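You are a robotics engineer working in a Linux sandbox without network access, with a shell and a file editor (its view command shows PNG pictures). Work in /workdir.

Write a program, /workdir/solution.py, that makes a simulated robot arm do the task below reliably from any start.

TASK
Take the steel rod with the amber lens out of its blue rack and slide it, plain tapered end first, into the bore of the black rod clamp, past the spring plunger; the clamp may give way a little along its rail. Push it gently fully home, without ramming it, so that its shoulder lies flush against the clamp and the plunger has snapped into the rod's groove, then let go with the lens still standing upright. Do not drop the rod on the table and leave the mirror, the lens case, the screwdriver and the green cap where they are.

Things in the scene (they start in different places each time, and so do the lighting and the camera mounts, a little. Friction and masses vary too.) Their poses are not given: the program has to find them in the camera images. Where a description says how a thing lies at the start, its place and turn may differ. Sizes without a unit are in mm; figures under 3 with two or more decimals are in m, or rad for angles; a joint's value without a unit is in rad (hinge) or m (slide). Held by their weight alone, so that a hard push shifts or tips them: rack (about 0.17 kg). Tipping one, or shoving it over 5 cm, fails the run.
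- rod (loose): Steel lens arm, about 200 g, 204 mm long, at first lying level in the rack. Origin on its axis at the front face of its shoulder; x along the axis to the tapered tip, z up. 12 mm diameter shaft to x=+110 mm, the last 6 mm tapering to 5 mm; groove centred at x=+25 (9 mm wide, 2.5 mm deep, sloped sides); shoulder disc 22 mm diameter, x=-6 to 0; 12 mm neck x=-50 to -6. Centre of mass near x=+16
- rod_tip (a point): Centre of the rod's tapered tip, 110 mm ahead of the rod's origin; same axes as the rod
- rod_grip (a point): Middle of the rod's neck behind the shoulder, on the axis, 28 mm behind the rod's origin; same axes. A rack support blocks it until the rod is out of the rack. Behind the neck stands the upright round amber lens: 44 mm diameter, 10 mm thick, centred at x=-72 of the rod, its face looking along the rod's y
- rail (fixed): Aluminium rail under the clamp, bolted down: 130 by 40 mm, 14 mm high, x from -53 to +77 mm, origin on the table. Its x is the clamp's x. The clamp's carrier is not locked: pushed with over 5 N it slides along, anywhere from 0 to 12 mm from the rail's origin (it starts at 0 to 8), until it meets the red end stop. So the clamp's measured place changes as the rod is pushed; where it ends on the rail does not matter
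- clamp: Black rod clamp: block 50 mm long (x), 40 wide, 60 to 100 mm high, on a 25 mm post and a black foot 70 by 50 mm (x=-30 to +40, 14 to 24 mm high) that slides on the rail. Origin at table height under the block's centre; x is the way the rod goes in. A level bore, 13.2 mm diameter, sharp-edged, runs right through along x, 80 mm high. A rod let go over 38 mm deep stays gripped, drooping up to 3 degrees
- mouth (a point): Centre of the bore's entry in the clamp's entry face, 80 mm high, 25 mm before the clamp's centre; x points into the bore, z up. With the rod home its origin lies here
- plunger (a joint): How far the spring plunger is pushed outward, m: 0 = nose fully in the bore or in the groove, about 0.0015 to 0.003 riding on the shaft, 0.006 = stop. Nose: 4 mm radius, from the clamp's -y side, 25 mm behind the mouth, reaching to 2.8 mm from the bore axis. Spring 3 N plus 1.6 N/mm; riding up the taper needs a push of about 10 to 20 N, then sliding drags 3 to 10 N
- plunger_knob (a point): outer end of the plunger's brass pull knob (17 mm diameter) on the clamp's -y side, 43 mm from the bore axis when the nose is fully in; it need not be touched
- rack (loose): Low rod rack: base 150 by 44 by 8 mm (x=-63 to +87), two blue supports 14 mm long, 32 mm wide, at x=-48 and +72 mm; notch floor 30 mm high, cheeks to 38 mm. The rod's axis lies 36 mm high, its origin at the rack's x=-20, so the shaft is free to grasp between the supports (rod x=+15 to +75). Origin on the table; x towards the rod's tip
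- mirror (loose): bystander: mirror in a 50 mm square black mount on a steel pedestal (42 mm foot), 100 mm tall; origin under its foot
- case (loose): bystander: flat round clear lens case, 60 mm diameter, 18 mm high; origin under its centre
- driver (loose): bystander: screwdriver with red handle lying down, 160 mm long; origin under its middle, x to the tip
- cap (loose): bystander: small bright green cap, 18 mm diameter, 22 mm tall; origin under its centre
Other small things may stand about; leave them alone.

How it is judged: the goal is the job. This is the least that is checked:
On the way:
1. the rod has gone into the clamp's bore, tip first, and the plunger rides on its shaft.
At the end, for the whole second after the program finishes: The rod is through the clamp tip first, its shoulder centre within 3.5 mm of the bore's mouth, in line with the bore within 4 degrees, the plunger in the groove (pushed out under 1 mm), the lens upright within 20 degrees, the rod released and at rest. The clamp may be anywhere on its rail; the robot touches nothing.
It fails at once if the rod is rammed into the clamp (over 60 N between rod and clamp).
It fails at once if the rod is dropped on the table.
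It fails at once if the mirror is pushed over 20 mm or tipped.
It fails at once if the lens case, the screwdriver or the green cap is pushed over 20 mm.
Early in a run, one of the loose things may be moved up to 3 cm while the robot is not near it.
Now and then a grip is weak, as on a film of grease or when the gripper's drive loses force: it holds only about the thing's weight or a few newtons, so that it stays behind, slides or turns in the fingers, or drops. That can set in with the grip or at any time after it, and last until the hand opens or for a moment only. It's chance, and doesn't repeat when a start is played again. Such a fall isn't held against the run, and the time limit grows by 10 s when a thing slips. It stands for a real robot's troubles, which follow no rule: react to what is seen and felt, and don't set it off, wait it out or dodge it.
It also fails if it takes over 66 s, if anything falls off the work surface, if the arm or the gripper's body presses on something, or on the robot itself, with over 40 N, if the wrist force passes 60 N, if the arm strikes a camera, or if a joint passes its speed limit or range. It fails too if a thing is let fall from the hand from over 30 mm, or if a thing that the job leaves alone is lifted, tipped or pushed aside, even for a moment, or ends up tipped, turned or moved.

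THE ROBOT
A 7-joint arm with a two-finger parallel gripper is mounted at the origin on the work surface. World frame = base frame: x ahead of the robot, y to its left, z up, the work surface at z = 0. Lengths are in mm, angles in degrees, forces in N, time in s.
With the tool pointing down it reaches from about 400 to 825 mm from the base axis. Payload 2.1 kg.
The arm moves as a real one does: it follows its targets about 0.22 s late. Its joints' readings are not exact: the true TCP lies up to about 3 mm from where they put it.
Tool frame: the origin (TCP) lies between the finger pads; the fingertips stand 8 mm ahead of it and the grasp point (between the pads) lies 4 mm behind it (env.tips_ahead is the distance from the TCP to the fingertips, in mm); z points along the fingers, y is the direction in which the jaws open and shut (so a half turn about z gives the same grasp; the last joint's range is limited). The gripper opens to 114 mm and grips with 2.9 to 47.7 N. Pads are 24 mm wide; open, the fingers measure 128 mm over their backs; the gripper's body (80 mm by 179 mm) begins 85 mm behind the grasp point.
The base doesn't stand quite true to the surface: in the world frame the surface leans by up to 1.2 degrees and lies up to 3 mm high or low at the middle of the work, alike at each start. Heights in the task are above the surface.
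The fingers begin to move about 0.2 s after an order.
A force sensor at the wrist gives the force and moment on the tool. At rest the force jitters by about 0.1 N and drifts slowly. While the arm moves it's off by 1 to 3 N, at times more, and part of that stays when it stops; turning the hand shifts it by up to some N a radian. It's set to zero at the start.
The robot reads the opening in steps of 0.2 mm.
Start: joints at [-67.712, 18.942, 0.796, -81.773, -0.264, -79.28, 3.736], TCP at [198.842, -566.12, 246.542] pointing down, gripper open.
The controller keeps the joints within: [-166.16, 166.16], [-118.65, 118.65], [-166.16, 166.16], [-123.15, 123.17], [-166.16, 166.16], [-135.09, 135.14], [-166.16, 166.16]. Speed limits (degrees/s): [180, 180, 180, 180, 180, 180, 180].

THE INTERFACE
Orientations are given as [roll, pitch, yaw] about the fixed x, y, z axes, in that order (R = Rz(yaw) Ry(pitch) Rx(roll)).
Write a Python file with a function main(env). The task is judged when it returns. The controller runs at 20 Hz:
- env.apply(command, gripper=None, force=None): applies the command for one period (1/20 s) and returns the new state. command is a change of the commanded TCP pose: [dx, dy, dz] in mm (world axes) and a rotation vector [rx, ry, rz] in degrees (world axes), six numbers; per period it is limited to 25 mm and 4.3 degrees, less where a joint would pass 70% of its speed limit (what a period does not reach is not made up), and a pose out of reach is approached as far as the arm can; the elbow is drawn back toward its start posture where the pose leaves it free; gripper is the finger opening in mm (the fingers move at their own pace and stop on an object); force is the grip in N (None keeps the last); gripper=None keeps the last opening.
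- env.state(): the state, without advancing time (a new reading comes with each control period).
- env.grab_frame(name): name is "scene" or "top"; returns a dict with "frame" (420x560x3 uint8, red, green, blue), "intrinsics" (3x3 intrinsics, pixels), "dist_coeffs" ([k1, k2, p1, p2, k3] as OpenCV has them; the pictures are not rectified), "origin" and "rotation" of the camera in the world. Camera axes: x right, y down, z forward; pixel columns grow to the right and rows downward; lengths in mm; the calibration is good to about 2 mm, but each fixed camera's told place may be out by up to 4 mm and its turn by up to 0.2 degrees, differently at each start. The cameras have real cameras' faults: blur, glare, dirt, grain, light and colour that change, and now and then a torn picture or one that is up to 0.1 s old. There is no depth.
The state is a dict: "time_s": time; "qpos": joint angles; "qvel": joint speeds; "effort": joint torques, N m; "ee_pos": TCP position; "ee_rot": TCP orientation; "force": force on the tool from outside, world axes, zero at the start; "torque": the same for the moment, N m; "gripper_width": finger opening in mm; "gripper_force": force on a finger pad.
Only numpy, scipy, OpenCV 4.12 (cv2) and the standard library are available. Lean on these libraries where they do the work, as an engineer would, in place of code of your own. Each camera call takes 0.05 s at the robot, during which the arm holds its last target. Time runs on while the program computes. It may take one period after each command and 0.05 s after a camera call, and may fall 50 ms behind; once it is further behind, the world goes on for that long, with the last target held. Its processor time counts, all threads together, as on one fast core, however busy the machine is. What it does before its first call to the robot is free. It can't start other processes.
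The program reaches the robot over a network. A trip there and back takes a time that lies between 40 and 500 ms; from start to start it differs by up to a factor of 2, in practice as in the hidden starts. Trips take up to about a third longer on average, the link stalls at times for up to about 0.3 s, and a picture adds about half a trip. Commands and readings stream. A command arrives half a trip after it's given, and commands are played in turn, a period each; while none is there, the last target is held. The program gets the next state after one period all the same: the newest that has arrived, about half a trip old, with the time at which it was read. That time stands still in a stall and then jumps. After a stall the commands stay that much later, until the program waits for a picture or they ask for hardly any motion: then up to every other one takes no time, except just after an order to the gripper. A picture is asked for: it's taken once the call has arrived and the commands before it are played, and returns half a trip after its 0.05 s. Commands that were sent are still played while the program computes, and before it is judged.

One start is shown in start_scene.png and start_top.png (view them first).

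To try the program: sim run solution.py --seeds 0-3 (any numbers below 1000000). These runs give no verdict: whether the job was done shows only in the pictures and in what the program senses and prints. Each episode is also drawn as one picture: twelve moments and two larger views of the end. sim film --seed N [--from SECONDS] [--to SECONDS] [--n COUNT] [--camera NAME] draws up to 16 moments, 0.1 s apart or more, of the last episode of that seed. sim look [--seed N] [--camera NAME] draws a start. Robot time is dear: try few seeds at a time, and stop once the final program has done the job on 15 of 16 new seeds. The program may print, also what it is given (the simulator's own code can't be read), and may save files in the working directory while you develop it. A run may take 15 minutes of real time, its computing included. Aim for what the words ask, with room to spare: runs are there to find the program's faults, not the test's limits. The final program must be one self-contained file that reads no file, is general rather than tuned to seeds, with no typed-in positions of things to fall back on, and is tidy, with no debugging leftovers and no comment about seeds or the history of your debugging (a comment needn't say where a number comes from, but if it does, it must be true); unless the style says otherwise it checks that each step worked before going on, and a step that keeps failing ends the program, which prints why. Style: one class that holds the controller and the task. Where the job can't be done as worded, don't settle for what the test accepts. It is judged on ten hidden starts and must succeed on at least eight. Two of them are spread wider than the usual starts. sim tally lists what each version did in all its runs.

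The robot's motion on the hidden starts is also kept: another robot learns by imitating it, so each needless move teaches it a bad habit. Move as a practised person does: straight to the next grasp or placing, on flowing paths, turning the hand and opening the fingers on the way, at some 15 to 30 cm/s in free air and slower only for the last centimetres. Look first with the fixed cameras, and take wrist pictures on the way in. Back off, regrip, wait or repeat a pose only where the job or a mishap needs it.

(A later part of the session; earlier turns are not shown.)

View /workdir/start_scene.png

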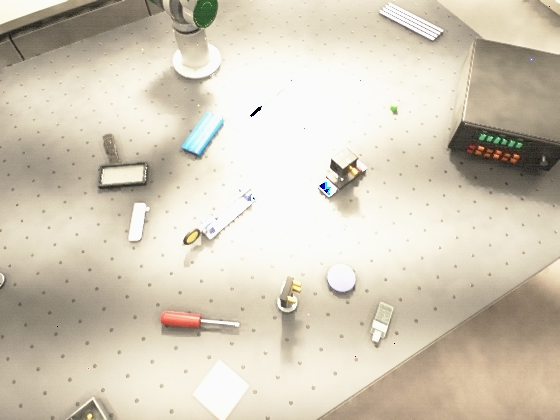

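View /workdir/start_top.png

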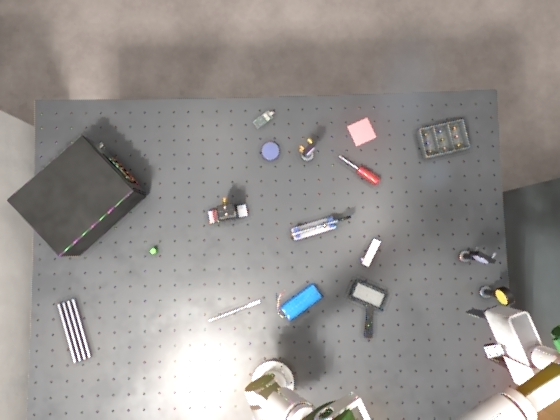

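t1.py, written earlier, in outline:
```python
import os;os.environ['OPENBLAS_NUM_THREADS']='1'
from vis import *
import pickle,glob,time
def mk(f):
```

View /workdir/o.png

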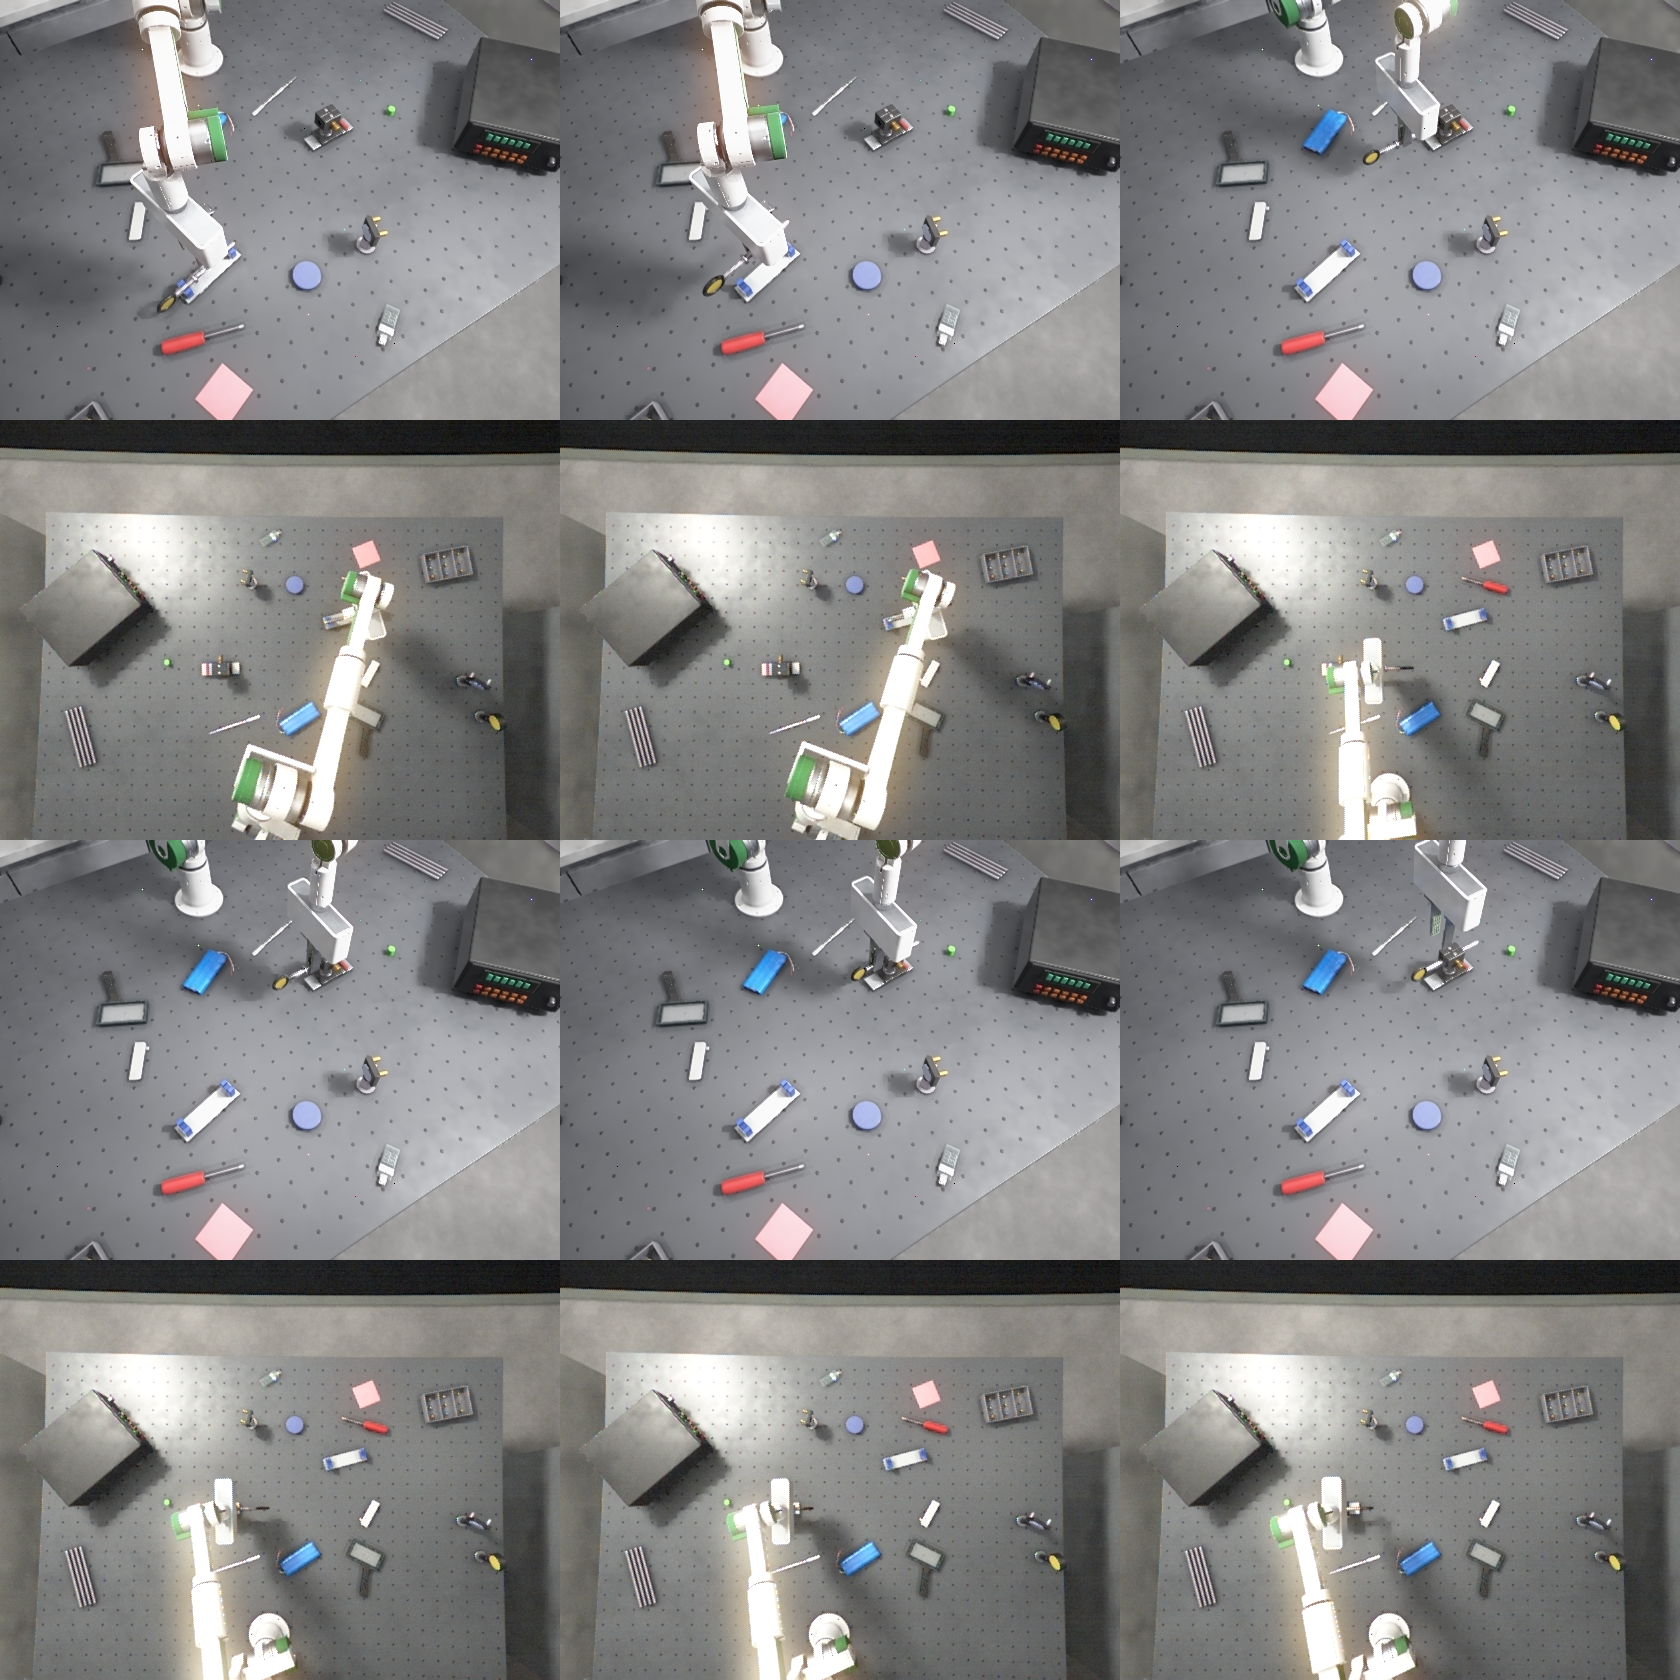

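```bash
cd /workdir; cat > t2.py <<'E'
from t1 import *
L,FR,rod,M=pickle.load(open('data/exp.pkl','rb'))
V0=[mk(FR[k][2]) for k in (0,1)];out=[]
GR=[solid(38,88,(-200,-89)),solid(12,16,(-89,8))]
for i in range(4,16,2):
    V=[SimpleNamespace(**{**vars(V0[k]),'image':FR[i+k][2]['frame'].astype('f4')}) for k in (0,1)]
    s=FR[i][3];H=inv(WORLD_FROM_BENCH)@pose(s['ee_pos'],s['ee_rot'])
    T=H@inv(pose((20 if i<10 else -26,0,-2),(180,0,180))) if i<14 else r.pose
    t=time.time();r=fit(V,ROD,T,(3,2,2,5,2,1,0),screens=[(GR,H)]);t=time.time()-t
    d=inv(T)@r.pose;m=inv(M)@r.pose
    print(FR[i][0],d[:3,3],angles(d),'M',m[:3,3],angles(m),round(r.score,3),round(t,2))
    out.append(np.vstack([draw(v,ROD,r,h,(0,0,0),330) for v,h in zip(V,(52,36))]))
c=fit(V,CLAMP,M@pose((7,0,0)),(3,0,0,0,0,0,3),-12,screens=[(GR,H)]);print((inv(M)@c.pose)[:3,3],c.slide,c.score)
cv2.imwrite('o.png',np.hstack(out))
for i in(0,57,105,180): print(L[i][1]['qpos'],L[i][1]['ee_pos']-(WORLD_FROM_BENCH@L[i][2])[:3,3])
E
python3 t2.py
```

View /workdir/o.png

View /workdir/pics/film_17_3.png

```text
lift [-1.32 -3.66 -0.97] [ 3.85  4.98 -1.35] M [-436.38 -166.97   54.76] [ 3.93  5.2  11.89] 0.23 0.04
carry [-0.69  3.39 -3.4 ] [3.73 0.37 0.71] M [-121.06    6.78   -3.95] [3.88 0.63 0.5 ] 0.264 0.04
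ins [-1.98  3.63 -4.02] [2.2  1.01 1.27] M [-41.79   4.72  -3.46] [2.31 1.25 1.08] 0.248 0.05
back [-2.12  1.99 -3.2 ] [ 3.28 -2.2   1.3 ] M [-41.54   2.58  -2.75] [ 3.38 -1.95  1.04] 0.274 0.03
home [-1.82  2.21 -1.43] [ 0.77 -3.9   0.68] M [11.8   2.62 -0.08] [ 0.94 -3.15  0.23] 0.233 0.03
open2 [-0.49 -0.87 -2.35] [ 2.23  1.88 -0.11] M [11.45  1.78 -2.47] [ 3.17 -1.27  0.16] 0.22 0.05
[10.76  0.    0.  ] -11.79398958237437 0.25314524126422605
[-67.63  18.94   0.99 -82.02  -0.26 -79.28   3.81] [-0.51 -0.29  0.14]
[-26.48  30.53   8.58 -81.14  -4.29 -68.93  56.17] [-2.62 -2.97  2.21]
[-23.57  35.86   4.47 -85.25  -2.59 -59.34  54.97] [-2.35 -1.87  1.76]
[   7.73    8.56    1.83 -117.65    0.24  -53.95   96.47] [-2.09 -3.89  6.76]
```

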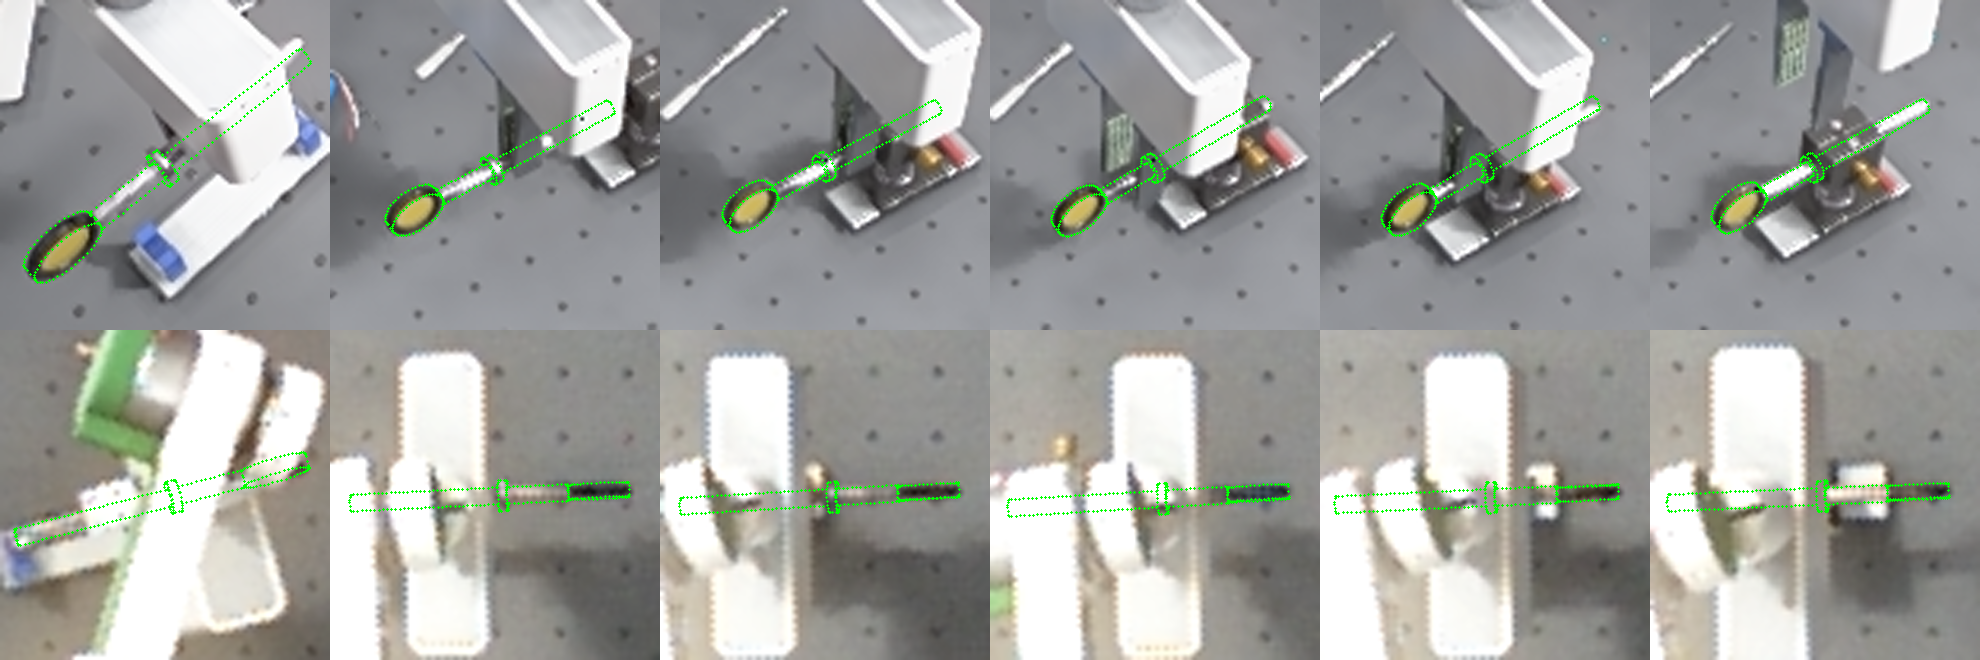

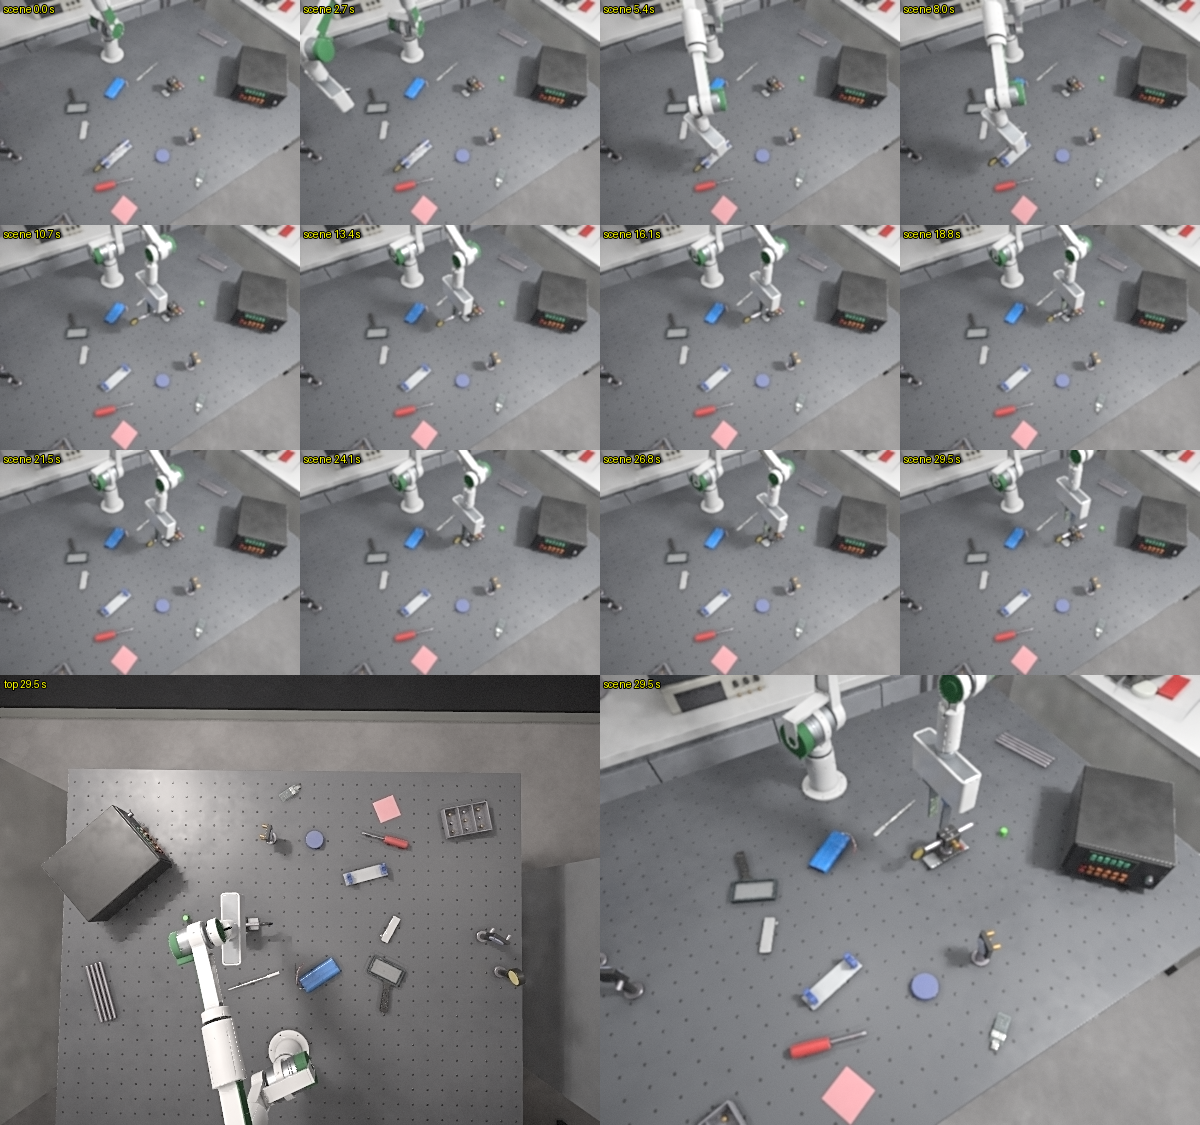

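```bash
cd /workdir; cat > t3.py <<'E'
from t1 import *
L,FR,rod,M=pickle.load(open('data/exp.pkl','rb'))
V0=[mk(FR[k][2]) for k in (0,1)]
GR=[solid(42,92,(-200,-85)),solid(14,20,(-89,10))]
for i in range(2,16,2):
    V=[mk(FR[i+k][2]) for k in (0,1)]
    print(FR[i][0],*[project(v,M[:3,3])-project(w,M[:3,3]) for v,w in zip(V,V0)])
    if i in(6,8):
        s=FR[i][3];H=inv(WORLD_FROM_BENCH)@pose(s['ee_pos'],s['ee_rot']);T=H@inv(pose((20,0,-2),(180,0,180)))
        for v in V: print('   ',(inv(T)@fit([v],ROD,T,(3,2,0,0,0,0,0),screens=[(GR,H)]).pose)[:3,3])
fs=sorted(glob.glob('data/g_*'),key=os.path.getmtime);A=[];D=[]
for fn in fs:
    s,fr=pickle.load(open(fn,'rb'));V=[mk(f) for f in fr[:2]]
    r=fit(V,ROD+RACK,search(V,ROD+RACK,RACK_COLOURS,[pose((0,0,36))])[0],(3,3,0,0,0,3,0));[v.layers.clear() for v in V];D.append((V,r))
    X,Z=np.meshgrid(np.arange(-110,20,.2),np.arange(45,-45,-.2))
    A.append(np.hstack([sample(V[0].image,project(V[0],transform(r.pose,np.stack([X,0*X-5,Z],-1))),cv2.INTER_CUBIC),sample(V[1].image,project(V[1],transform(r.pose,np.stack([X,Z,0*X],-1))),cv2.INTER_CUBIC)]))
im=np.clip(np.mean(A,0),0,255).astype('u1')[...,::-1].copy()
for q in(22,17): cv2.circle(im,(190,225),q*5,(0,255,0))
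cv2.rectangle(im,(650+80,200),(650+300,250),(0,255,0));cv2.imwrite('o.png',im)
for rad in(16,17,18,19):
  print(rad,[np.mean([fit(V[:1],[solid((-72-rad,-72+rad),(-h,-h+.7),rad,1)],r.pose,[0]*7,rounds=1).score for V,r in D]).round(3) for h in(3,4,5,6)])
print(np.array([np.r_[f.slide,angles(f.pose)[0]] for f in [fit(V,ROD+RACK,r.pose,(1,1,0,0,0,1,1)) for V,r in D]])[:,0])
E
python3 t3.py
```

View /workdir/o.png

```text
hover [-0.    0.01] [0.   0.01]
lift [0.   0.02] [-0.01  0.02]
carry [-0.01  0.01] [0.01 0.  ]
    [-2.    0.62  0.  ]
    [-1.25  2.87  0.  ]
ins [-0.01  0.  ] [-0.  0.]
    [-3.24 -0.26  0.  ]
    [-2.19  2.84 -0.  ]
back [-0.01  0.01] [0.01 0.01]
home [-0.01  0.01] [0.01 0.  ]
open2 [-0.01  0.01] [0.   0.02]
16 [np.float64(0.233), np.float64(0.124), np.float64(0.043), np.float64(-0.014)]
17 [np.float64(0.147), np.float64(0.161), np.float64(0.126), np.float64(0.036)]
18 [np.float64(0.071), np.float64(0.19), np.float64(0.201), np.float64(0.09)]
19 [np.float64(0.044), np.float64(0.208), np.float64(0.25), np.float64(0.139)]
[-1.31  0.13  1.13 -0.33 -0.92 -0.04 -0.49  0.06 -0.    0.38 -0.63  0.02 -0.18  0.26 -0.09  0.07]
```

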